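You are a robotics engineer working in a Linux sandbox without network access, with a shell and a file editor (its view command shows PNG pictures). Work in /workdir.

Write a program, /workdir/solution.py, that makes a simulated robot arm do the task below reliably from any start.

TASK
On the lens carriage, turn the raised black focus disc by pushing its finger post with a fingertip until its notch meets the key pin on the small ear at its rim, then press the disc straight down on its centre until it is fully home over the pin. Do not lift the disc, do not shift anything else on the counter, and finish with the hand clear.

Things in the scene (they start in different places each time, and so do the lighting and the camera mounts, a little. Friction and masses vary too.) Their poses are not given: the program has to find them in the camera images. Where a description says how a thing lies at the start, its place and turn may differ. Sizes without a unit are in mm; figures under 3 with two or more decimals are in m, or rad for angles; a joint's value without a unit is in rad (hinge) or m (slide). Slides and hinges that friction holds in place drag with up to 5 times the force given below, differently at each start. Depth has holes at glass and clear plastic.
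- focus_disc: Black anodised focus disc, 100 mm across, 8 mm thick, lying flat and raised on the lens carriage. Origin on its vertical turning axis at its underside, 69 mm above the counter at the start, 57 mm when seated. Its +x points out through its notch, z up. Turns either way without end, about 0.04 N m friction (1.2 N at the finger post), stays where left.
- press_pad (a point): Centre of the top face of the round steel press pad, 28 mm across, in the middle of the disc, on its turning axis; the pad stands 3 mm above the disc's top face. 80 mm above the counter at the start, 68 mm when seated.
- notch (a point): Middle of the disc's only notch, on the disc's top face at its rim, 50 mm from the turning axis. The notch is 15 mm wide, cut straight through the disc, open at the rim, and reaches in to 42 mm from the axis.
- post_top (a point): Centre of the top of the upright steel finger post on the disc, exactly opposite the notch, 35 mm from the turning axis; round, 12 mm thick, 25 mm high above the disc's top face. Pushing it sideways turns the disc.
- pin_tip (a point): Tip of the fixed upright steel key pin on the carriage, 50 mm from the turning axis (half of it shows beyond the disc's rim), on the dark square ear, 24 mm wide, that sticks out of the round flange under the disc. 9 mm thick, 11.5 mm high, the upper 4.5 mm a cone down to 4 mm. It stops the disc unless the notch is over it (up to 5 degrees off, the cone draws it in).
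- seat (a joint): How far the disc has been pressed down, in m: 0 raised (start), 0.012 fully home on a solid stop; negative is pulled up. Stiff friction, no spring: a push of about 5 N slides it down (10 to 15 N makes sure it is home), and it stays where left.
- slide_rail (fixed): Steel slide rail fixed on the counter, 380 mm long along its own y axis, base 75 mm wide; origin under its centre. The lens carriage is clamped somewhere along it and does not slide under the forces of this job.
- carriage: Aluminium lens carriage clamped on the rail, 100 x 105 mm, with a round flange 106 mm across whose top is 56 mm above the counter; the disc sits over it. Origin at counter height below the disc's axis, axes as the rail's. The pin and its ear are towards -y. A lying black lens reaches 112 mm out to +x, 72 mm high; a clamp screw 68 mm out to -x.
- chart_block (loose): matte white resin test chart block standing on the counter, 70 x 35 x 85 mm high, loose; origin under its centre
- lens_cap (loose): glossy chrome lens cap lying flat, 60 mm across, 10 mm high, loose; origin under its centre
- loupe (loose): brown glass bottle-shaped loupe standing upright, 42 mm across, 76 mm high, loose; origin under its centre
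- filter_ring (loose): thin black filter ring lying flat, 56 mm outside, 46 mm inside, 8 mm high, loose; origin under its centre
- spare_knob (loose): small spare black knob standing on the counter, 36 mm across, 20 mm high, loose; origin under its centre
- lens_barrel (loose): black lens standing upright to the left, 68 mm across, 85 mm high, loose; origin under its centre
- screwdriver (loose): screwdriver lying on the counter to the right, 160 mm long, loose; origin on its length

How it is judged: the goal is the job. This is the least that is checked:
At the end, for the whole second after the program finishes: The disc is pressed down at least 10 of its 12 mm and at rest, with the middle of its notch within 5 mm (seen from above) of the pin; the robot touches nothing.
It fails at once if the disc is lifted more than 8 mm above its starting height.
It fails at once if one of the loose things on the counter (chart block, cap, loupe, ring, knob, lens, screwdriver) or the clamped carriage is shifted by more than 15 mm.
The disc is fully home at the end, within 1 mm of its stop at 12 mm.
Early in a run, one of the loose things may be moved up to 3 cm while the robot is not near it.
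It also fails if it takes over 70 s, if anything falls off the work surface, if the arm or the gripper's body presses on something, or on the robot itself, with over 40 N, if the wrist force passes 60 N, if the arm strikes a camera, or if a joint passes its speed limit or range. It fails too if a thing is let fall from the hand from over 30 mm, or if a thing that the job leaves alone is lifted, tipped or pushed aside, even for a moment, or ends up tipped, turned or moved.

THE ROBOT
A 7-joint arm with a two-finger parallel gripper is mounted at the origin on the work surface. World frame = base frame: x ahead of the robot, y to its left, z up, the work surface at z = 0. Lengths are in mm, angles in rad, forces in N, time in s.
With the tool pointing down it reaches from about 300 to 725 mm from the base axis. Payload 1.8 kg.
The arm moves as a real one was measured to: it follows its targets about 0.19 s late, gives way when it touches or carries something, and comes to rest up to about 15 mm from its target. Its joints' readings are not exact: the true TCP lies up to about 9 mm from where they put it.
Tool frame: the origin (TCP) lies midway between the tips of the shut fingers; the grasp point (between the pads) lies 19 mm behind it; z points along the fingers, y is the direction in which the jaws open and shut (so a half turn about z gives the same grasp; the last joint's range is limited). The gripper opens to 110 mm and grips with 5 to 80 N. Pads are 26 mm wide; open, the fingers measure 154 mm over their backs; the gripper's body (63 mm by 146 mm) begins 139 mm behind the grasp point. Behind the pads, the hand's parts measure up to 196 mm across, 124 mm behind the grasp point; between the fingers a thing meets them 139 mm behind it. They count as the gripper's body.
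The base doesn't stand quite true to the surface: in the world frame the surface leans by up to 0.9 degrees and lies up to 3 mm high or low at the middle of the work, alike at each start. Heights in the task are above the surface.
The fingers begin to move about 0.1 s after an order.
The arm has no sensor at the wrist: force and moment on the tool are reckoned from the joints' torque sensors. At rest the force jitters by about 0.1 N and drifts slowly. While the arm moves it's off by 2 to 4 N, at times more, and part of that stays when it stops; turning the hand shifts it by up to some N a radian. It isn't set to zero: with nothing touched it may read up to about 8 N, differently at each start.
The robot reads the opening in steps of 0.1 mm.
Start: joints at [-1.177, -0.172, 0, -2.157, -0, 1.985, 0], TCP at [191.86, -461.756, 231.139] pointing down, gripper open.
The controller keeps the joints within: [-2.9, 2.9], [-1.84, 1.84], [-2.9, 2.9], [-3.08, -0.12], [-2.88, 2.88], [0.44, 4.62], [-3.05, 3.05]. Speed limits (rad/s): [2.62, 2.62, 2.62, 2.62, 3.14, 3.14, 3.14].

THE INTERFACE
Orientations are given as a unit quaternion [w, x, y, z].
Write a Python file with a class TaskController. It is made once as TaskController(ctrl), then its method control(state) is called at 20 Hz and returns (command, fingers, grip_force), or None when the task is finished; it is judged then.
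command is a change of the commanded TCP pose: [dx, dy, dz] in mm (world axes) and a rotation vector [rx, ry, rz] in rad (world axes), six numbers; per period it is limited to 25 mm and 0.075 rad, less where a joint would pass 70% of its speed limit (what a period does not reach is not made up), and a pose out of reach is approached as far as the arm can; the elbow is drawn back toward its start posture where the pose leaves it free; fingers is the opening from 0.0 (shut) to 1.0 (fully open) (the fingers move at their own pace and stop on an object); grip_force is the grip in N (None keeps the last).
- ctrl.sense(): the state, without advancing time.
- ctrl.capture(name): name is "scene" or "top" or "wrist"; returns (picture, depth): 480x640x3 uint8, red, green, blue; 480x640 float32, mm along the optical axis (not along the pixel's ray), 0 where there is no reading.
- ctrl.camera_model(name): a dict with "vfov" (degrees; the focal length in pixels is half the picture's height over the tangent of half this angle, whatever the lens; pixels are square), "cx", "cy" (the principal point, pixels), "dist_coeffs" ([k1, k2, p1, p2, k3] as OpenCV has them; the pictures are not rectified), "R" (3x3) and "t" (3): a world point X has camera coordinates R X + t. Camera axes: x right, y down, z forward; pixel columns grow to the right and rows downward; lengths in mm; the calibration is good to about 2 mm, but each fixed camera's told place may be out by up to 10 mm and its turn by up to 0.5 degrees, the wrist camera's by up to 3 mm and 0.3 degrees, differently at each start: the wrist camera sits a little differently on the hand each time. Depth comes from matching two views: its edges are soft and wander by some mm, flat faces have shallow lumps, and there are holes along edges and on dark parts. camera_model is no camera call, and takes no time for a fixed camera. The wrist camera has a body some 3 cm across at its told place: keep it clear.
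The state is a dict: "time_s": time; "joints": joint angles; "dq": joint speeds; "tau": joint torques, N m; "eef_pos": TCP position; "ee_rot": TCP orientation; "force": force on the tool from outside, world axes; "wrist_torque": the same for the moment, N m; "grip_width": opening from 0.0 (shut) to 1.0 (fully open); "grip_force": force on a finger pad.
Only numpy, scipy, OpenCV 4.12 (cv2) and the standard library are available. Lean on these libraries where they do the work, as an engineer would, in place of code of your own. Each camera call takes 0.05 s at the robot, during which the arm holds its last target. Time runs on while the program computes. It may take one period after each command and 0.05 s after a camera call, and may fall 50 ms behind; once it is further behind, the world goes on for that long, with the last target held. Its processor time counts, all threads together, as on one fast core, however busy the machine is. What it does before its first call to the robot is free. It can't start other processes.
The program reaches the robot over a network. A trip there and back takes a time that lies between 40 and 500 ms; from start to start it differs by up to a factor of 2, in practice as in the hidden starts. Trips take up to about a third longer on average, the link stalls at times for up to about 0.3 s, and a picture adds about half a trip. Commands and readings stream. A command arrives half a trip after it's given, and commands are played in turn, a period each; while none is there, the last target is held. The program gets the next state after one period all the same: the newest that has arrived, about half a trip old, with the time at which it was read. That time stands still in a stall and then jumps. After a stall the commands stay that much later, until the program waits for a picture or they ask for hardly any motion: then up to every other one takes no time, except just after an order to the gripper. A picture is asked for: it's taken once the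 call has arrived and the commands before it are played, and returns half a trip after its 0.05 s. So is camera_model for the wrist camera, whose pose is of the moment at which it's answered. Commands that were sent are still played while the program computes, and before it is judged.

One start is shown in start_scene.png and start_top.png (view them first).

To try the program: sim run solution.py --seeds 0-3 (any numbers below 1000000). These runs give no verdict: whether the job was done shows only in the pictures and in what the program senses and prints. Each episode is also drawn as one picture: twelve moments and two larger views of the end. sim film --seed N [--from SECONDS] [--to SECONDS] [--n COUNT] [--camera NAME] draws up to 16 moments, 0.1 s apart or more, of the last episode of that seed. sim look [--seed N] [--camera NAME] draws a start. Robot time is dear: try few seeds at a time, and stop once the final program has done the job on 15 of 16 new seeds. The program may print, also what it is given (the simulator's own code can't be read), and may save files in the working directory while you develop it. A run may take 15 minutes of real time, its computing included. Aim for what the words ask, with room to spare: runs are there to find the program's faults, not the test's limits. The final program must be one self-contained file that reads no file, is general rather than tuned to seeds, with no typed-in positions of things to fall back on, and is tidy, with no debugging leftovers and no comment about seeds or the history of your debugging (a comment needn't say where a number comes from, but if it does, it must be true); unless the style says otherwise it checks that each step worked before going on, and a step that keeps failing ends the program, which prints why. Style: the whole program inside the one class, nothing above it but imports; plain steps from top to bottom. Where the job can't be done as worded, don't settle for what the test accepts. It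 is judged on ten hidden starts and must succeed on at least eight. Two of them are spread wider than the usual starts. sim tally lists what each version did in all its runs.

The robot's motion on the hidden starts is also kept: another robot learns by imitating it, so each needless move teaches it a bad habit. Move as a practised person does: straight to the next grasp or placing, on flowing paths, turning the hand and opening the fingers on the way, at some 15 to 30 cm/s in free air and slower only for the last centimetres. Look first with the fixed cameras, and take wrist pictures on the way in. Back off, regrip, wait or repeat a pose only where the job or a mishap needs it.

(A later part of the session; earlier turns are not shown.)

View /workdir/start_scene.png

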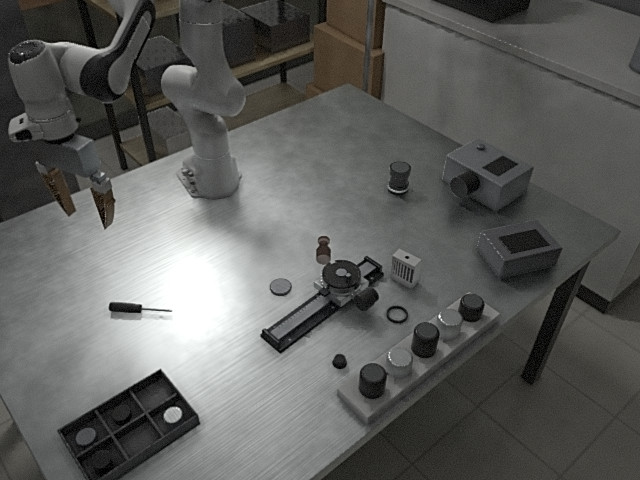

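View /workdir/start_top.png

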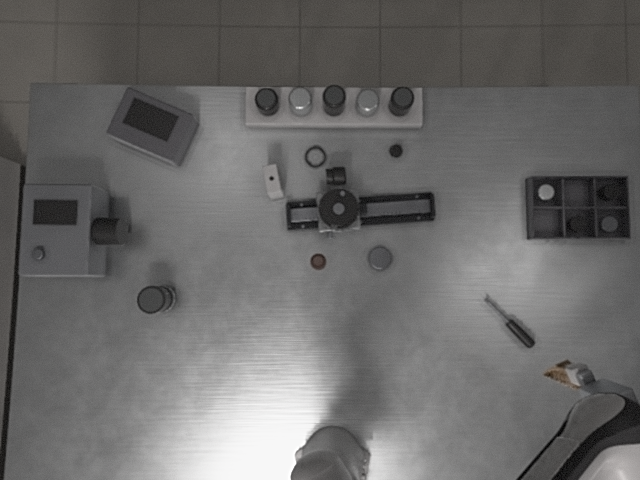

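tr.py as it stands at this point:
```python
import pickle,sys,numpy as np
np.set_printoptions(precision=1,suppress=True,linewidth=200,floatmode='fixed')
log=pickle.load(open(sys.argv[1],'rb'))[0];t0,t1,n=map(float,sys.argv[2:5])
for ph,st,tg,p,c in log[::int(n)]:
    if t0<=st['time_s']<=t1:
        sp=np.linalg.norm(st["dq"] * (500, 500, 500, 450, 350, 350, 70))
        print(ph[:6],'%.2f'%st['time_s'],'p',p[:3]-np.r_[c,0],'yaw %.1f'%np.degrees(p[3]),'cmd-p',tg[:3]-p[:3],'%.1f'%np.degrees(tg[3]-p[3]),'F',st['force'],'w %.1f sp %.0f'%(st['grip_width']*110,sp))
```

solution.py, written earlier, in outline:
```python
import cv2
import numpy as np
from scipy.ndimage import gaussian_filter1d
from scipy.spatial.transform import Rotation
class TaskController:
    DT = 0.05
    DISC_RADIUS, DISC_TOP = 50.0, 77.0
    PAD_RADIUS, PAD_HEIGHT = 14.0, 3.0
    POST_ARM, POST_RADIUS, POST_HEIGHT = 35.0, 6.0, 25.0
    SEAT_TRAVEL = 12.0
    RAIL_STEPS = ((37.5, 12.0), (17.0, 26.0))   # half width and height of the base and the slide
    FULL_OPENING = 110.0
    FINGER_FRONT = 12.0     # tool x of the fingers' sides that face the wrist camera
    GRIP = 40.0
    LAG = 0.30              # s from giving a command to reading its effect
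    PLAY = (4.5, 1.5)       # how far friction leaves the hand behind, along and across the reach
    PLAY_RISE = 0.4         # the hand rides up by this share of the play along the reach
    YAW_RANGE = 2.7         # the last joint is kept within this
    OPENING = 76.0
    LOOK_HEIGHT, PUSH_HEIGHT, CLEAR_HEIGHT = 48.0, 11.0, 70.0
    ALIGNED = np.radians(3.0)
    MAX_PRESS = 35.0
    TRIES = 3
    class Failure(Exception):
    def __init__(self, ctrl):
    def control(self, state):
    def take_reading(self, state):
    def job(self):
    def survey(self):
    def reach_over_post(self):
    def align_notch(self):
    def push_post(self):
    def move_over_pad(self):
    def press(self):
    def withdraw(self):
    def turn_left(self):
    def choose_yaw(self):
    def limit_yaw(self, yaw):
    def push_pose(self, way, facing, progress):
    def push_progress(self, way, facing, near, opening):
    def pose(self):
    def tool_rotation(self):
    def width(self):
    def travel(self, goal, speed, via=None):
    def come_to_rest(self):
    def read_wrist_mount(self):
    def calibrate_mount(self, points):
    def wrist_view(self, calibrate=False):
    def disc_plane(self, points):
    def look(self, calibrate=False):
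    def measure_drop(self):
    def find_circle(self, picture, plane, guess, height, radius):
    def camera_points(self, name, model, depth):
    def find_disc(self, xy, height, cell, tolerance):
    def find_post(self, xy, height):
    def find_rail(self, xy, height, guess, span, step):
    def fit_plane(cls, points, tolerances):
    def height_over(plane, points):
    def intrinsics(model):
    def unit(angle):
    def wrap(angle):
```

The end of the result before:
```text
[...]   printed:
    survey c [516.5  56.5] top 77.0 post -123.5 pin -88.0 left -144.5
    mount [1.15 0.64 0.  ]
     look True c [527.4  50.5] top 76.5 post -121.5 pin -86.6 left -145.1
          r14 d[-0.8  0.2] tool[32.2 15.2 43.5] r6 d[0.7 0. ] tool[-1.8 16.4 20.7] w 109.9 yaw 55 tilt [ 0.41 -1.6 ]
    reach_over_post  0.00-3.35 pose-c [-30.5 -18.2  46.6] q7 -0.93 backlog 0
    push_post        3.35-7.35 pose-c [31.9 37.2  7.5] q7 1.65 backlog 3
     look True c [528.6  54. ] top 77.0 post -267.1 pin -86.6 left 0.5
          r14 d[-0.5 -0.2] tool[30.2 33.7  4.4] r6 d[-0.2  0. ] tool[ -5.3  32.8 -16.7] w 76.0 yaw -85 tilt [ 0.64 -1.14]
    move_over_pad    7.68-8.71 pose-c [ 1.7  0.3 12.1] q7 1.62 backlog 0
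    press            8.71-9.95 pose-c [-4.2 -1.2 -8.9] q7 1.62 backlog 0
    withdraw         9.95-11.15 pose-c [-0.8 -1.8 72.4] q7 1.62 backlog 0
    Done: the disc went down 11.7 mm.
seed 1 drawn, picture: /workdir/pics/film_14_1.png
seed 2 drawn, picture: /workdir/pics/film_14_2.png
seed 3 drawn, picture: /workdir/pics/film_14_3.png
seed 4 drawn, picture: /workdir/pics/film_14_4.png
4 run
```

```bash
cd /workdir; python3 tr.py d/r_543*.pkl 7.4 12.5 2; echo; python3 tr.py d/r_477*.pkl 3 11.8 2
```

```text
move_o 7.62 p [-33.2  33.5  89.6] yaw 89.9 cmd-p [-2.1  1.4  1.4] 0.4 F [-2.3  1.7 -3.7] w 76.0 sp 25
move_o 7.72 p [-33.2  33.2  89.8] yaw 89.9 cmd-p [0.6 0.6 1.6] 0.4 F [-2.1  1.8 -4.5] w 76.0 sp 10
move_o 7.83 p [-33.2  33.0  89.9] yaw 89.9 cmd-p [ 7.1 -2.1  2.5] 0.4 F [-2.5  2.2 -4.4] w 76.0 sp 30
move_o 7.92 p [-32.9  32.5  89.9] yaw 89.9 cmd-p [15.6 -6.6  3.5] 0.4 F [-2.9  1.6 -4.2] w 76.0 sp 44
move_o 8.03 p [-31.6  30.7  90.4] yaw 89.8 cmd-p [ 22.6 -11.3   3.6] 0.5 F [-3.2  1.3 -3.9] w 76.0 sp 57
move_o 8.12 p [-27.2  28.0  91.9] yaw 89.7 cmd-p [ 23.8 -15.6   1.8] 0.6 F [-4.0  2.2 -3.4] w 76.0 sp 93
move_o 8.22 p [-19.0  23.5  93.9] yaw 89.6 cmd-p [ 18.2 -17.5  -1.0] 0.7 F [-3.7  1.8 -4.2] w 76.0 sp 135
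move_o 8.32 p [-9.1 17.0 95.0] yaw 89.6 cmd-p [  9.0 -15.1  -3.0] 0.7 F [-2.4  1.3 -4.3] w 76.0 sp 144
move_o 8.42 p [-2.4 10.8 94.6] yaw 89.5 cmd-p [  2.4 -10.6  -2.9] 0.8 F [-1.0  0.8 -4.1] w 73.0 sp 123
move_o 8.52 p [ 1.8  4.5 92.8] yaw 89.5 cmd-p [-1.8 -4.5 -1.1] 0.8 F [-2.3  0.6 -3.9] w 40.6 sp 83
press 8.62 p [ 3.3 -0.3 90.7] yaw 89.5 cmd-p [-3.8  0.2 -3.0] 0.8 F [-3.0  0.1 -3.6] w 6.0 sp 40
press 8.72 p [ 3.4 -2.4 89.5] yaw 89.5 cmd-p [-4.4  2.6 -5.9] 0.8 F [-2.6  0.6 -4.2] w 0.7 sp 13
press 8.82 p [ 3.2 -2.9 88.9] yaw 89.6 cmd-p [-4.7  3.5 -9.3] 0.7 F [-1.8  0.3 -3.7] w 0.4 sp 11
press 8.93 p [ 2.7 -2.5 87.8] yaw 89.6 cmd-p [ -4.6   3.5 -12.1] 0.7 F [-1.2  0.2 -3.9] w 0.4 sp 25
press 9.03 p [ 1.6 -1.4 85.7] yaw 89.7 cmd-p [ -3.8   2.7 -14.0] 0.6 F [-2.1 -0.2 -3.4] w 0.4 sp 36
press 9.12 p [-0.1 -0.1 82.7] yaw 89.9 cmd-p [ -2.2   1.4 -15.0] 0.4 F [-1.8 -0.1 -3.4] w 0.4 sp 40
press 9.22 p [-0.4  0.4 80.7] yaw 90.0 cmd-p [ -1.8   0.9 -17.1] 0.4 F [-4.3 -1.9  3.2] w 0.4 sp 30
press 9.32 p [-0.4  0.4 80.7] yaw 90.0 cmd-p [ -1.9   0.9 -21.1] 0.3 F [-3.9 -1.9  3.5] w 0.4 sp 25
press 9.43 p [-0.4  0.4 80.3] yaw 90.0 cmd-p [ -1.9   1.0 -24.6] 0.3 F [-4.5 -1.2  4.8] w 0.4 sp 30
press 9.53 p [-0.4  0.4 79.0] yaw 90.0 cmd-p [ -1.8   0.9 -27.3] 0.3 F [-4.8 -1.8  5.0] w 0.4 sp 44
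press 9.61 p [-0.4  0.5 77.1] yaw 90.0 cmd-p [ -1.8   0.9 -29.5] 0.3 F [-4.6 -0.5  5.9] w 0.4 sp 50
press 9.62 p [-0.4  0.5 76.9] yaw 90.0 cmd-p [ -1.8   0.9 -31.2] 0.3 F [-4.9 -0.4  6.0] w 0.4 sp 49
press 9.82 p [-0.5  0.6 69.7] yaw 90.0 cmd-p [ -1.8   0.8 -28.1] 0.3 F [-4.7  0.3  5.0] w 0.4 sp 49
press 9.93 p [-0.1  0.6 68.6] yaw 90.0 cmd-p [ -2.1   0.7 -30.9] 0.3 F [-7.9 -0.4  9.6] w 0.4 sp 13
press 10.02 p [-0.3  0.6 68.4] yaw 90.0 cmd-p [ -2.0   0.8 -34.8] 0.3 F [-6.7 -0.3 10.8] w 0.4 sp 17
press 10.12 p [-0.3  0.6 68.4] yaw 90.0 cmd-p [ -2.0   0.8 -38.8] 0.3 F [-6.3 -0.3 11.5] w 0.4 sp 19
press 10.22 p [-0.3  0.6 68.2] yaw 90.0 cmd-p [ -2.0   0.8 -42.5] 0.3 F [-7.2 -0.4 14.4] w 0.4 sp 18
press 10.32 p [-0.3  0.6 68.0] yaw 90.0 cmd-p [ -2.0   0.7 -46.2] 0.3 F [-8.0 -0.6 16.9] w 0.4 sp 18
press 10.43 p [-0.3  0.6 67.8] yaw 90.0 cmd-p [ -2.0   0.8 -49.4] 0.3 F [-9.1 -0.7 19.8] w 0.4 sp 17
press 10.52 p [-0.2  0.6 67.7] yaw 90.0 cmd-p [ -2.0   0.7 -52.1] 0.3 F [-10.1  -0.7  22.2] w 0.4 sp 16
press 10.62 p [-0.2  0.6 67.5] yaw 90.1 cmd-p [ -2.1   0.7 -54.2] 0.3 F [-10.8  -0.9  25.2] w 0.4 sp 16
press 10.72 p [-0.2  0.6 67.4] yaw 90.1 cmd-p [ -2.1   0.7 -56.0] 0.2 F [-11.3  -0.6  27.3] w 0.4 sp 16
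press 10.82 p [-0.2  0.6 67.3] yaw 90.1 cmd-p [ -2.1   0.7 -57.7] 0.2 F [-12.1  -1.0  29.2] w 0.4 sp 15
withdr 10.93 p [-0.2  0.6 67.2] yaw 90.1 cmd-p [ -2.1   0.7 -58.4] 0.2 F [-12.5  -1.4  30.7] w 0.4 sp 15
withdr 11.02 p [-0.2  0.6 67.2] yaw 90.1 cmd-p [ -2.1   0.7 -57.2] 0.2 F [-12.9  -1.5  31.9] w 0.4 sp 14
withdr 11.12 p [-0.1  0.6 67.1] yaw 90.1 cmd-p [ -2.1   0.7 -52.5] 0.2 F [-13.2  -1.4  33.4] w 0.4 sp 14
withdr 11.22 p [-0.1  0.6 67.1] yaw 90.1 cmd-p [ -1.9   0.6 -42.4] 0.2 F [-13.3  -1.4  33.8] w 0.4 sp 12
withdr 11.32 p [-0.1  0.6 67.1] yaw 90.1 cmd-p [ -1.7   0.5 -26.3] 0.2 F [-13.3  -1.3  33.1] w 0.4 sp 11
withdr 11.42 p [-0.0  0.6 67.3] yaw 90.1 cmd-p [-1.4  0.4 -5.7] 0.2 F [-13.0  -1.2  30.1] w 0.4 sp 10
withdr 11.52 p [ 0.1  0.6 67.7] yaw 90.1 cmd-p [-1.2  0.3 16.7] 0.2 F [-12.0  -1.3  23.5] w 0.4 sp 9
withdr 11.62 p [ 0.2  0.7 68.3] yaw 90.1 cmd-p [-1.0  0.2 38.3] 0.2 F [-10.2  -0.3  13.4] w 0.4 sp 11
withdr 11.72 p [ 0.3  0.6 69.1] yaw 90.1 cmd-p [-0.8  0.2 56.1] 0.2 F [-5.7 -0.4  1.9] w 0.4 sp 10
withdr 11.82 p [ 2.3  0.4 71.4] yaw 90.1 cmd-p [-2.6  0.3 67.0] 0.2 F [-2.3 -0.0 -5.3] w 0.4 sp 70
withdr 11.93 p [ 4.6 -0.6 80.3] yaw 90.0 cmd-p [-4.8  1.2 65.4] 0.3 F [-3.2  0.4 -5.4] w 0.4 sp 188
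withdr 12.02 p [ 7.4 -1.5 95.5] yaw 89.9 cmd-p [-7.6  2.1 52.7] 0.4 F [-1.7  0.2 -6.0] w 0.4 sp 233
withdr 12.12 p [ 10.5  -2.0 115.6] yaw 89.8 cmd-p [-10.6   2.6  33.1] 0.5 F [-2.6  1.2 -5.8] w 0.4 sp 213
withdr 12.22 p [ 12.4  -2.0 133.9] yaw 89.7 cmd-p [-12.6   2.6  14.7] 0.6 F [-1.8  0.7 -3.6] w 0.4 sp 139
withdr 12.31 p [ 12.8  -1.9 142.5] yaw 89.7 cmd-p [-12.9   2.6   6.1] 0.6 F [-1.4  0.3 -3.8] w 0.4 sp 73
withdr 12.43 p [ 11.7  -1.9 146.3] yaw 89.8 cmd-p [-11.9   2.5   2.3] 0.5 F [-2.1  0.3 -3.9] w 0.4 sp 11

reach_ 3.00 p [-22.4 -79.1 137.2] yaw 86.4 cmd-p [ 28.9  42.1 -11.6] 16.2 F [-3.3  4.2 -1.4] w 109.9 sp 336
reach_ 3.10 p [-12.3 -58.4 133.1] yaw 92.4 cmd-p [20.3 24.0 -8.1] 11.0 F [-4.4  5.2 -1.4] w 109.9 sp 306
reach_ 3.20 p [ -4.3 -42.8 129.2] yaw 96.9 cmd-p [12.5  8.7 -4.2] 6.6 F [-3.4  4.7 -0.1] w 109.9 sp 244
reach_ 3.30 p [  1.1 -33.1 126.0] yaw 99.8 cmd-p [ 7.1 -0.9 -1.0] 3.7 F [-4.8  4.0 -0.7] w 109.9 sp 158
reach_ 3.40 p [  4.3 -28.5 123.7] yaw 101.4 cmd-p [ 3.9 -5.5  1.3] 2.1 F [-5.1  4.5 -0.0] w 109.9 sp 87
push_p 3.50 p [ -6.8  -8.6 122.8] yaw 102.3 cmd-p [ 0.9 -5.4  1.5] 1.3 F [-3.9  5.1 -1.2] w 109.9 sp 62
push_p 3.89 p [ -6.5  -8.9 123.0] yaw 102.4 cmd-p [-0.1 -8.7 -3.6] 1.7 F [-4.2  6.0 -2.0] w 109.9 sp 7
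push_p 3.98 p [ -6.5  -8.9 123.0] yaw 102.4 cmd-p [ -1.6 -14.7 -11.5] 2.4 F [-4.3  6.4 -1.8] w 103.2 sp 24
push_p 4.08 p [ -6.2 -10.7 123.0] yaw 102.7 cmd-p [ -4.3 -19.8 -20.3] 3.1 F [-4.1  7.5 -2.5] w 80.2 sp 56
push_p 4.18 p [ -6.9 -15.2 121.1] yaw 103.2 cmd-p [ -7.3 -21.9 -26.3] 3.4 F [-3.4  5.7 -0.3] w 76.5 sp 94
push_p 4.28 p [ -9.2 -21.9 115.5] yaw 103.8 cmd-p [ -9.3 -19.9 -25.5] 3.2 F [-4.7  6.3  0.1] w 76.1 sp 142
push_p 4.38 p [-13.0 -29.7 107.3] yaw 104.6 cmd-p [-10.0 -11.7 -18.1] -1.1 F [-4.9  5.8 -1.5] w 76.0 sp 160
push_p 4.49 p [-18.3 -37.3  98.4] yaw 105.2 cmd-p [-9.3 -1.3 -9.2] -8.3 F [-3.2  3.5 -1.1] w 76.0 sp 133
push_p 4.58 p [-22.7 -41.2  92.6] yaw 104.8 cmd-p [-9.1  6.0 -3.3] -14.5 F [-3.5  4.8  0.1] w 76.0 sp 90
push_p 4.68 p [-24.0 -40.3  89.8] yaw 101.7 cmd-p [-11.6   8.9  -0.6] -17.8 F [-3.4  4.5  0.1] w 76.0 sp 76
push_p 4.79 p [-25.3 -36.5  89.5] yaw 96.1 cmd-p [-13.6   9.3  -0.3] -18.8 F [-0.7  4.0  0.5] w 76.0 sp 98
push_p 4.88 p [-27.4 -33.5  90.0] yaw 90.6 cmd-p [-14.4  10.7  -0.9] -19.9 F [-0.7  2.8 -0.1] w 76.0 sp 106
push_p 4.98 p [-30.9 -30.4  90.0] yaw 84.4 cmd-p [-13.3  12.4  -0.9] -20.2 F [-1.1  2.2 -0.5] w 76.0 sp 110
push_p 5.08 p [-34.4 -26.9  90.0] yaw 78.0 cmd-p [-11.7  13.9  -1.1] -20.3 F [-0.7  4.4 -0.6] w 76.0 sp 111
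push_p 5.18 p [-37.6 -22.9  90.1] yaw 71.5 cmd-p [-9.8 15.2 -1.3] -20.5 F [-0.5  4.0 -0.1] w 76.0 sp 108
push_p 5.28 p [-40.5 -18.7  90.2] yaw 65.1 cmd-p [-7.6 16.3 -1.4] -20.5 F [ 0.4  3.9 -1.5] w 76.0 sp 106
push_p 5.38 p [-42.6 -14.0  90.2] yaw 58.6 cmd-p [-5.4 17.1 -1.6] -20.6 F [ 0.7  3.4 -0.7] w 76.0 sp 102
push_p 5.48 p [-44.1  -9.2  90.1] yaw 52.1 cmd-p [-3.3 17.7 -1.6] -20.7 F [ 0.6  3.4 -1.2] w 76.0 sp 100
push_p 5.58 p [-44.7  -4.2  90.1] yaw 45.5 cmd-p [-1.5 18.0 -1.7] -20.6 F [ 0.3  2.0 -0.8] w 76.0 sp 99
push_p 5.68 p [-44.8   0.6  90.2] yaw 38.9 cmd-p [ 0.3 18.4 -1.9] -20.6 F [ 1.2  3.0 -1.0] w 76.0 sp 99
push_p 5.78 p [-44.4   5.6  89.8] yaw 32.3 cmd-p [ 2.4 18.3 -1.6] -20.5 F [ 1.7  0.6 -0.9] w 76.0 sp 99
push_p 5.88 p [-43.8  10.7  89.5] yaw 25.7 cmd-p [ 4.7 17.9 -1.4] -20.5 F [ 0.8  2.3 -0.9] w 76.0 sp 101
push_p 5.98 p [-42.5  15.7  89.7] yaw 19.1 cmd-p [ 7.0 17.1 -1.6] -20.4 F [-0.7  0.2 -1.0] w 76.0 sp 105
push_p 6.08 p [-40.7  20.6  89.6] yaw 12.5 cmd-p [ 9.2 16.0 -1.5] -20.3 F [2.1 0.3 0.4] w 76.0 sp 111
push_p 6.18 p [-38.3  25.4  89.4] yaw 5.8 cmd-p [11.2 14.6 -1.4] -20.2 F [ 0.1 -0.8 -0.6] w 76.0 sp 116
push_p 6.29 p [-35.0  29.9  89.3] yaw -1.4 cmd-p [12.8 12.8 -1.3] -19.6 F [-0.9  0.1 -0.2] w 76.0 sp 122
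push_p 6.38 p [-31.9  33.5  89.2] yaw -7.4 cmd-p [14.8 11.5 -1.1] -20.1 F [-0.7 -1.9  1.1] w 76.0 sp 127
push_p 6.48 p [-28.1  37.4  88.9] yaw -13.9 cmd-p [16.3  9.2 -0.8] -20.1 F [ 1.3 -2.3 -0.4] w 76.0 sp 131
push_p 6.58 p [-23.8  41.3  88.6] yaw -20.5 cmd-p [17.2  6.1 -0.5] -19.6 F [-0.3 -1.4  0.6] w 76.0 sp 136
push_p 6.69 p [-18.5  45.0  88.3] yaw -27.5 cmd-p [14.9  2.6 -0.1] -15.9 F [-1.5 -1.4  1.1] w 76.0 sp 146
push_p 6.78 p [-13.6  47.2  88.0] yaw -33.3 cmd-p [11.8  0.3  0.3] -12.0 F [-0.7 -1.0  0.5] w 76.0 sp 144
push_p 6.88 p [-8.6 48.2 87.3] yaw -38.5 cmd-p [ 8.0 -0.9  1.2] -8.2 F [-0.8 -1.0 -0.4] w 76.0 sp 124
push_p 6.98 p [-4.6 48.2 86.5] yaw -42.0 cmd-p [ 5.0 -1.0  2.4] -5.8 F [ 0.2 -1.3  0.5] w 76.0 sp 98
push_p 7.08 p [-1.8 48.0 85.8] yaw -44.3 cmd-p [ 2.8 -0.8  3.5] -4.2 F [-1.0 -2.8 -0.5] w 76.0 sp 76
push_p 7.19 p [ 0.1 47.9 85.5] yaw -46.1 cmd-p [ 1.1 -0.7  4.2] -2.6 F [-1.9 -2.3 -0.4] w 76.0 sp 62
push_p 7.29 p [ 1.0 48.2 85.6] yaw -47.3 cmd-p [ 0.2 -1.0  4.5] -1.5 F [-2.0 -2.4 -0.5] w 76.0 sp 53
push_p 7.38 p [ 1.7 48.5 85.7] yaw -47.9 cmd-p [-0.5 -1.2  4.8] -0.9 F [-1.8 -2.9 -0.4] w 76.0 sp 49
push_p 7.68 p [ 2.3 44.8 85.9] yaw -48.4 cmd-p [-0.2 -1.1  4.6] -1.3 F [-2.1 -2.4 -1.1] w 76.0 sp 18
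push_p 7.78 p [ 2.3 44.7 85.9] yaw -48.4 cmd-p [ 0.0 -0.3  4.5] -1.7 F [-2.0 -2.5 -1.0] w 76.0 sp 10
push_p 7.88 p [ 2.5 44.7 85.9] yaw -48.8 cmd-p [-0.3  0.7  4.3] -1.2 F [-1.4 -2.6 -1.4] w 76.0 sp 28
push_p 7.98 p [ 3.0 45.1 85.9] yaw -49.3 cmd-p [-1.4  1.3  4.1] -0.0 F [-0.1 -4.0 -0.7] w 76.0 sp 36
push_p 8.08 p [ 3.5 46.1 86.0] yaw -49.5 cmd-p [-2.4  1.1  4.0] 0.7 F [ 0.3 -3.8 -0.8] w 76.0 sp 39
push_p 8.18 p [ 3.9 47.0 86.0] yaw -49.4 cmd-p [-3.0  0.4  3.9] 0.7 F [ 1.2 -3.9 -0.5] w 76.0 sp 35
push_p 8.28 p [ 3.9 47.7 86.1] yaw -49.2 cmd-p [-3.0 -0.3  3.8] 0.6 F [ 0.5 -3.9 -0.4] w 76.0 sp 35
push_p 8.38 p [ 3.8 48.3 86.2] yaw -49.0 cmd-p [-2.9 -0.9  3.7] 0.4 F [ 0.8 -4.1 -0.2] w 76.0 sp 35
move_o 8.68 p [ 3.9 48.5 86.2] yaw -48.9 cmd-p [-3.1 -1.6  3.8] 0.3 F [ 0.4 -3.9 -0.4] w 76.0 sp 15
move_o 8.78 p [ 3.9 48.6 86.2] yaw -48.9 cmd-p [-4.3 -4.3  4.3] 0.3 F [ 0.4 -3.9 -0.6] w 76.0 sp 9
move_o 8.88 p [ 4.0 48.3 86.2] yaw -49.0 cmd-p [ -6.9 -10.4   5.6] 0.3 F [ 0.1 -3.2 -0.1] w 76.0 sp 21
move_o 8.97 p [ 4.2 47.4 86.2] yaw -49.1 cmd-p [ -9.9 -19.1   7.0] 0.4 F [-0.0 -1.3 -0.8] w 76.0 sp 29
move_o 9.07 p [ 4.6 44.8 86.8] yaw -49.3 cmd-p [-11.1 -26.9   7.2] 0.6 F [ 1.5 -1.5 -1.5] w 76.0 sp 46
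move_o 9.18 p [ 4.2 38.8 87.9] yaw -49.3 cmd-p [ -9.1 -29.5   5.7] 0.7 F [ 2.0 -1.1 -0.8] w 76.0 sp 92
move_o 9.28 p [ 3.1 29.8 89.3] yaw -49.4 cmd-p [ -5.5 -26.3   3.5] 0.8 F [ 0.6  0.3 -2.7] w 76.0 sp 115
move_o 9.38 p [ 2.4 20.1 90.5] yaw -49.4 cmd-p [ -3.0 -19.4   1.6] 0.8 F [ 0.8 -1.8 -1.2] w 76.0 sp 99
move_o 9.47 p [ 3.2 11.6 91.1] yaw -49.4 cmd-p [ -3.2 -11.6   0.8] 0.8 F [ 1.7 -2.1 -1.1] w 69.2 sp 60
move_o 9.57 p [ 4.5  5.4 91.1] yaw -49.5 cmd-p [-4.5 -5.4  0.8] 0.9 F [ 2.1 -0.6 -0.3] w 34.1 sp 39
move_o 9.68 p [ 5.1  2.2 91.1] yaw -49.5 cmd-p [-5.1 -2.2  0.8] 0.9 F [ 1.8 -0.8 -0.7] w 5.1 sp 18
move_o 9.78 p [ 5.2  1.6 91.1] yaw -49.5 cmd-p [-5.2 -1.6  0.8] 0.8 F [ 1.1 -0.2  0.2] w 0.6 sp 2
move_o 9.88 p [ 5.2  1.6 91.1] yaw -49.5 cmd-p [-5.7 -1.7  0.8] 0.8 F [ 1.0 -0.1 -0.0] w 0.4 sp 1
move_o 9.97 p [ 5.2  1.6 91.1] yaw -49.4 cmd-p [-6.8 -2.1  0.8] 0.8 F [ 0.8 -0.4 -0.3] w 0.4 sp 1
move_o 10.07 p [ 5.2  1.6 91.1] yaw -49.4 cmd-p [-7.8 -2.4  0.8] 0.8 F [ 1.0 -0.7 -0.3] w 0.4 sp 2
move_o 10.18 p [ 5.2  1.6 91.1] yaw -49.4 cmd-p [-8.8 -2.7  0.8] 0.8 F [ 1.1 -0.7 -0.1] w 0.4 sp 0
move_o 10.28 p [ 4.9  1.5 90.8] yaw -49.4 cmd-p [-9.5 -2.9  1.1] 0.8 F [ 1.2 -1.0 -0.3] w 0.4 sp 7
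move_o 10.38 p [ 3.6  1.0 89.9] yaw -49.4 cmd-p [-9.0 -2.6  2.0] 0.8 F [ 1.6 -1.1  0.0] w 0.4 sp 15
press 10.47 p [ 2.3  0.4 89.3] yaw -49.4 cmd-p [-8.1 -2.1 -1.4] 0.8 F [ 2.5 -0.7  0.1] w 0.4 sp 18
press 10.57 p [ 1.2 -0.1 89.0] yaw -49.4 cmd-p [-7.2 -1.6 -5.1] 0.8 F [ 2.2 -0.5 -0.4] w 0.4 sp 19
press 10.68 p [-0.3 -0.7 88.4] yaw -49.4 cmd-p [-5.7 -0.9 -8.5] 0.8 F [ 2.6 -1.2 -0.5] w 0.4 sp 16
press 10.78 p [-2.6 -1.3 86.6] yaw -49.5 cmd-p [ -3.1  -0.1 -10.7] 0.8 F [ 2.5 -1.9 -0.0] w 0.4 sp 24
press 10.88 p [-5.6 -2.0 84.4] yaw -49.5 cmd-p [  0.6   0.8 -12.5] 0.9 F [ 3.8 -1.1 -0.4] w 0.4 sp 25
press 10.97 p [-8.4 -2.5 82.2] yaw -49.5 cmd-p [  3.4   1.3 -14.3] 0.9 F [ 2.6 -1.2 -0.6] w 0.4 sp 25
press 11.07 p [-8.6 -2.4 80.8] yaw -49.5 cmd-p [  3.6   1.2 -16.9] 0.8 F [ 1.3 -1.6  5.5] w 0.4 sp 6
press 11.18 p [-8.6 -2.4 80.8] yaw -49.5 cmd-p [  3.6   1.2 -20.9] 0.8 F [ 0.9 -1.7  5.4] w 0.4 sp 7
press 11.28 p [-8.6 -2.4 80.5] yaw -49.5 cmd-p [  3.5   1.2 -24.7] 0.8 F [-0.2 -2.2  7.3] w 0.4 sp 10
press 11.38 p [-8.6 -2.4 79.6] yaw -49.5 cmd-p [  3.6   1.2 -27.7] 0.8 F [ 0.4 -2.0  7.9] w 0.4 sp 28
press 11.47 p [-8.6 -2.3 77.2] yaw -49.5 cmd-p [  3.6   1.1 -29.3] 0.8 F [ 0.1 -3.3  8.6] w 0.4 sp 46
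press 11.57 p [-8.6 -2.3 73.6] yaw -49.5 cmd-p [  3.6   1.1 -29.7] 0.8 F [-0.3 -2.6  8.0] w 0.4 sp 56
press 11.68 p [-8.6 -2.2 69.4] yaw -49.5 cmd-p [  3.6   1.0 -28.3] 0.8 F [-1.1 -3.2  7.7] w 0.4 sp 60
withdr 11.78 p [-8.2 -2.1 67.9] yaw -49.5 cmd-p [  3.1   0.9 -26.1] 0.8 F [-6.3 -3.5 15.9] w 0.4 sp 13
```

```bash
cd /workdir; cat > an.py <<'E'
import pickle,glob,numpy as np
from solution import TaskController as T
np.set_printoptions(precision=2,suppress=True,linewidth=200,floatmode='fixed')
def go(first,wm,pics,c,post,pin,top=None):
    class C:
        sense=lambda s:first;camera_model=lambda s,n:wm
    t=T(C());t.read_wrist_mount();t.centre,t.post,t.pin,t.top,t.raised_top=c,post,pin,77,None
    for i,(im,d,st) in enumerate(pics):
        C.sense=lambda s:st;C.capture=lambda s,n:(im,d)
        r=t.look(i==0);pl=t.disc_plane(t.wrist_view()[1])
        print('  t%5.1f'%st['time_s'],int(r),t.centre,'z %.0f top %.1f'%(st['eef_pos'][2],t.top),np.degrees(pl[:2]),'yaw %4.0f'%np.degrees(t.pose()[3]),'q',st['joints'],'dq',st['dq']*10,'tau',st['tau'][[0,2,4]])
for fn in glob.glob('d/e_*.pkl'):
    log,pics,info=pickle.load(open(fn,'rb'));print(fn)
    go(pics[0][3],pics[0][2],[(p[0],p[1],p[3]) for p in pics],info[0],info[1],info[2]-np.pi/2)
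for fn in glob.glob('d/r_*.pkl'):
    log,pics,circ,wm,tm=pickle.load(open(fn,'rb'));print(fn)
    go(log[0][1] if 0 else pics[0][3],wm,[p[1:] for p in pics[1:]],log[5][4],0,0)
E
python3 an.py
```

```text
d/e_556.pkl
  t  4.6 1 [555.02   9.75] z 168 top 79.4 [ 0.52 -1.51] yaw   -1 q [-0.19  0.15  0.27 -1.94 -0.05  2.10  0.11] dq [ 0.74  0.00 -0.73  0.02  0.00 -0.01  0.01] tau [-0.07  0.44  1.04]
  t  6.8 1 [554.90  10.86] z 125 top 79.4 [ 0.53 -1.51] yaw   -1 q [-0.06  0.21  0.13 -1.97 -0.05  2.16  0.11] dq [ 0.32  0.02 -0.35 -0.02 -0.01 -0.02  0.00] tau [-0.22 -0.27  1.56]
  t 11.0 0 [555.50  11.43] z 123 top 79.4 [ 0.52 -1.44] yaw   65 q [ 0.03  0.13  0.08 -2.09 -0.03  2.19 -1.01] dq [ 0.19  0.00 -0.18  0.01  0.04 -0.02  0.01] tau [4.63 3.93 3.09]
  t 19.2 1 [554.18  10.32] z 119 top 79.5 [ 0.31 -1.56] yaw   65 q [ 0.06  0.13 -0.03 -2.10 -0.02  2.21 -1.09] dq [-0.00  0.00  0.01  0.01 -0.02  0.00  0.01] tau [2.82 3.79 2.85]
d/e_543.pkl
  t  4.7 1 [540.90  61.46] z 168 top 77.5 [ 0.68 -1.79] yaw  -23 q [-0.16  0.14  0.30 -1.96 -0.05  2.10  0.56] dq [ 0.68  0.02 -0.69  0.00  0.01  0.01 -0.04] tau [0.52 0.90 0.98]
  t  7.1 1 [540.43  62.49] z 125 top 77.5 [ 0.56 -1.86] yaw  -23 q [-0.01  0.19  0.14 -1.99 -0.05  2.17  0.56] dq [ 0.35  0.00 -0.35  0.01 -0.01 -0.01  0.01] tau [0.70 0.59 1.45]
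  t 11.4 0 [541.20  63.31] z 123 top 77.5 [ 0.93 -1.38] yaw   90 q [ 0.10  0.06  0.10 -2.17 -0.02  2.21 -1.35] dq [ 0.21  0.01 -0.19  0.02 -0.00  0.03  0.00] tau [ 0.75 -0.20  1.42]
  t 19.7 0 [541.06  63.04] z 121 top 77.5 [ 0.84 -1.42] yaw   90 q [ 0.16  0.07 -0.02 -2.17 -0.02  2.23 -1.42] dq [ 0.03 -0.01  0.00  0.00  0.01 -0.02  0.02] tau [-2.00 -1.13  1.51]
d/e_478.pkl
  t  4.6 0 [491.30  88.48] z 170 top 77.0 [ 0.57 -1.67] yaw   95 q [-0.03 -0.21  0.17 -2.35  0.06  2.14 -1.56] dq [ 0.48  0.02 -0.44 -0.02 -0.07  0.01  0.01] tau [-2.60 -5.00 -0.15]
  t  6.8 0 [490.88  90.07] z 126 top 77.0 [ 0.59 -1.55] yaw   96 q [ 0.05 -0.13  0.09 -2.39  0.04  2.25 -1.56] dq [ 0.23  0.03 -0.22  0.02 -0.03 -0.00 -0.00] tau [-2.05 -3.67 -0.21]
  t 10.9 1 [491.77  92.59] z 125 top 79.3 [ 0.64 -1.20] yaw  -60 q [ 0.14 -0.09  0.16 -2.35  0.03  2.26  1.32] dq [ 0.45  0.01 -0.43 -0.04 -0.05 -0.02  0.04] tau [ 2.71  1.06 -0.01]
  t 19.1 1 [491.32  92.42] z 119 top 78.7 [ 0.65 -1.21] yaw  -61 q [ 0.26 -0.06 -0.03 -2.33  0.01  2.26  1.29] dq [ 0.01  0.00 -0.02 -0.01 -0.02 -0.02 -0.00] tau [0.97 1.95 0.03]
d/r_543_71.pkl
  t  3.9 1 [540.56  62.30] z 122 top 77.2 [ 0.64 -1.74] yaw  -26 q [-0.28  0.18  0.39 -2.04 -0.07  2.20  0.61] dq [ 1.33  0.00 -1.37  0.11 -0.00  0.00  0.00] tau [0.86 2.11 0.25]
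  t  7.5 1 [540.39  64.37] z 89 top 78.6 [ 0.96 -1.23] yaw   90 q [-0.02  0.05  0.22 -2.28 -0.03  2.32 -1.36] dq [ 0.69 -0.04 -0.77 -0.03  0.03  0.00 -0.06] tau [-0.47 -1.28  1.35]
  t 12.6 1 [540.77  62.07] z 146 top 65.6 [ 0.77 -1.39] yaw   90 q [ 0.08  0.05  0.04 -2.13 -0.02  2.20 -1.43] dq [ 0.10  0.01 -0.09  0.01 -0.00 -0.03 -0.02] tau [ 0.92 -0.25  1.45]
d/r_492_-102.pkl
  t  2.9 1 [ 494.08 -104.93] z 123 top 80.3 [-0.02 -1.75] yaw   54 q [-0.49 -0.08  0.23 -2.34  0.03  2.25 -1.24] dq [ 0.56  0.00 -0.79  0.06 -0.00  0.02 -0.37] tau [ 1.82 -0.09  0.07]
  t  7.0 1 [ 495.50 -101.85] z 90 top 80.9 [ 0.46 -1.43] yaw -101 q [-0.26  0.10  0.11 -2.23  0.01  2.33  1.61] dq [ 0.35 -0.00 -0.33  0.01  0.00 -0.04  0.02] tau [-0.30 -1.13 -0.23]
  t 11.0 0 [ 495.10 -105.26] z 153 top 80.9 [ 0.34 -1.56] yaw -102 q [-0.23 -0.10  0.03 -2.30  0.01  2.21  1.58] dq [ 0.07 -0.00 -0.09 -0.01 -0.00 -0.02 -0.01] tau [ 0.96 -0.50  0.48]
d/r_516_56.pkl
  t  3.4 1 [527.39  50.53] z 123 top 76.5 [ 0.41 -1.61] yaw   55 q [-0.25 -0.06  0.31 -2.32  0.04  2.25 -0.93] dq [ 0.96  0.03 -1.14  0.05 -0.10 -0.01 -0.20] tau [ 0.77 -1.08 -0.24]
  t  7.7 1 [528.59  53.98] z 85 top 77.0 [ 0.64 -1.14] yaw  -85 q [ 0.10  0.18  0.06 -2.13 -0.01  2.32  1.65] dq [ 0.15  0.02 -0.17  0.03 -0.00 -0.07 -0.03] tau [-0.51 -1.30  0.56]
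  t 11.3 0 [528.19  50.69] z 149 top 77.0 [ 0.53 -1.18] yaw  -87 q [ 0.09 -0.02  0.01 -2.21 -0.01  2.20  1.62] dq [-0.01  0.01 -0.02 -0.01  0.01 -0.02  0.00] tau [-0.71 -1.19  0.82]
d/r_477_110.pkl
  t  3.7 1 [491.34  89.93] z 123 top 78.2 [ 0.65 -1.55] yaw  102 q [-0.10 -0.08  0.25 -2.34  0.04  2.25 -1.65] dq [ 0.73 -0.02 -0.88  0.02 -0.12 -0.02 -0.19] tau [-2.14 -3.98 -0.20]
  t  7.6 1 [491.22  93.81] z 86 top 78.9 [ 0.57 -1.06] yaw  -48 q [ 0.09  0.03  0.17 -2.33  0.01  2.36  1.10] dq [ 0.59  0.01 -0.60  0.03  0.00 -0.08  0.19] tau [ 2.05  0.98 -0.23]
  t  8.6 1 [491.09  93.90] z 86 top 78.9 [ 0.61 -1.04] yaw  -49 q [ 0.14  0.03  0.14 -2.32  0.00  2.36  1.13] dq [ 0.46 -0.01 -0.47  0.01  0.02 -0.01 -0.00] tau [3.13 2.08 0.14]
  t 13.1 0 [491.66  90.50] z 151 top 78.9 [ 0.50 -1.27] yaw  -49 q [ 0.16 -0.13  0.03 -2.33  0.00  2.22  1.05] dq [ 0.03  0.01 -0.05  0.01 -0.03 -0.04 -0.01] tau [2.06 0.63 0.53]
```

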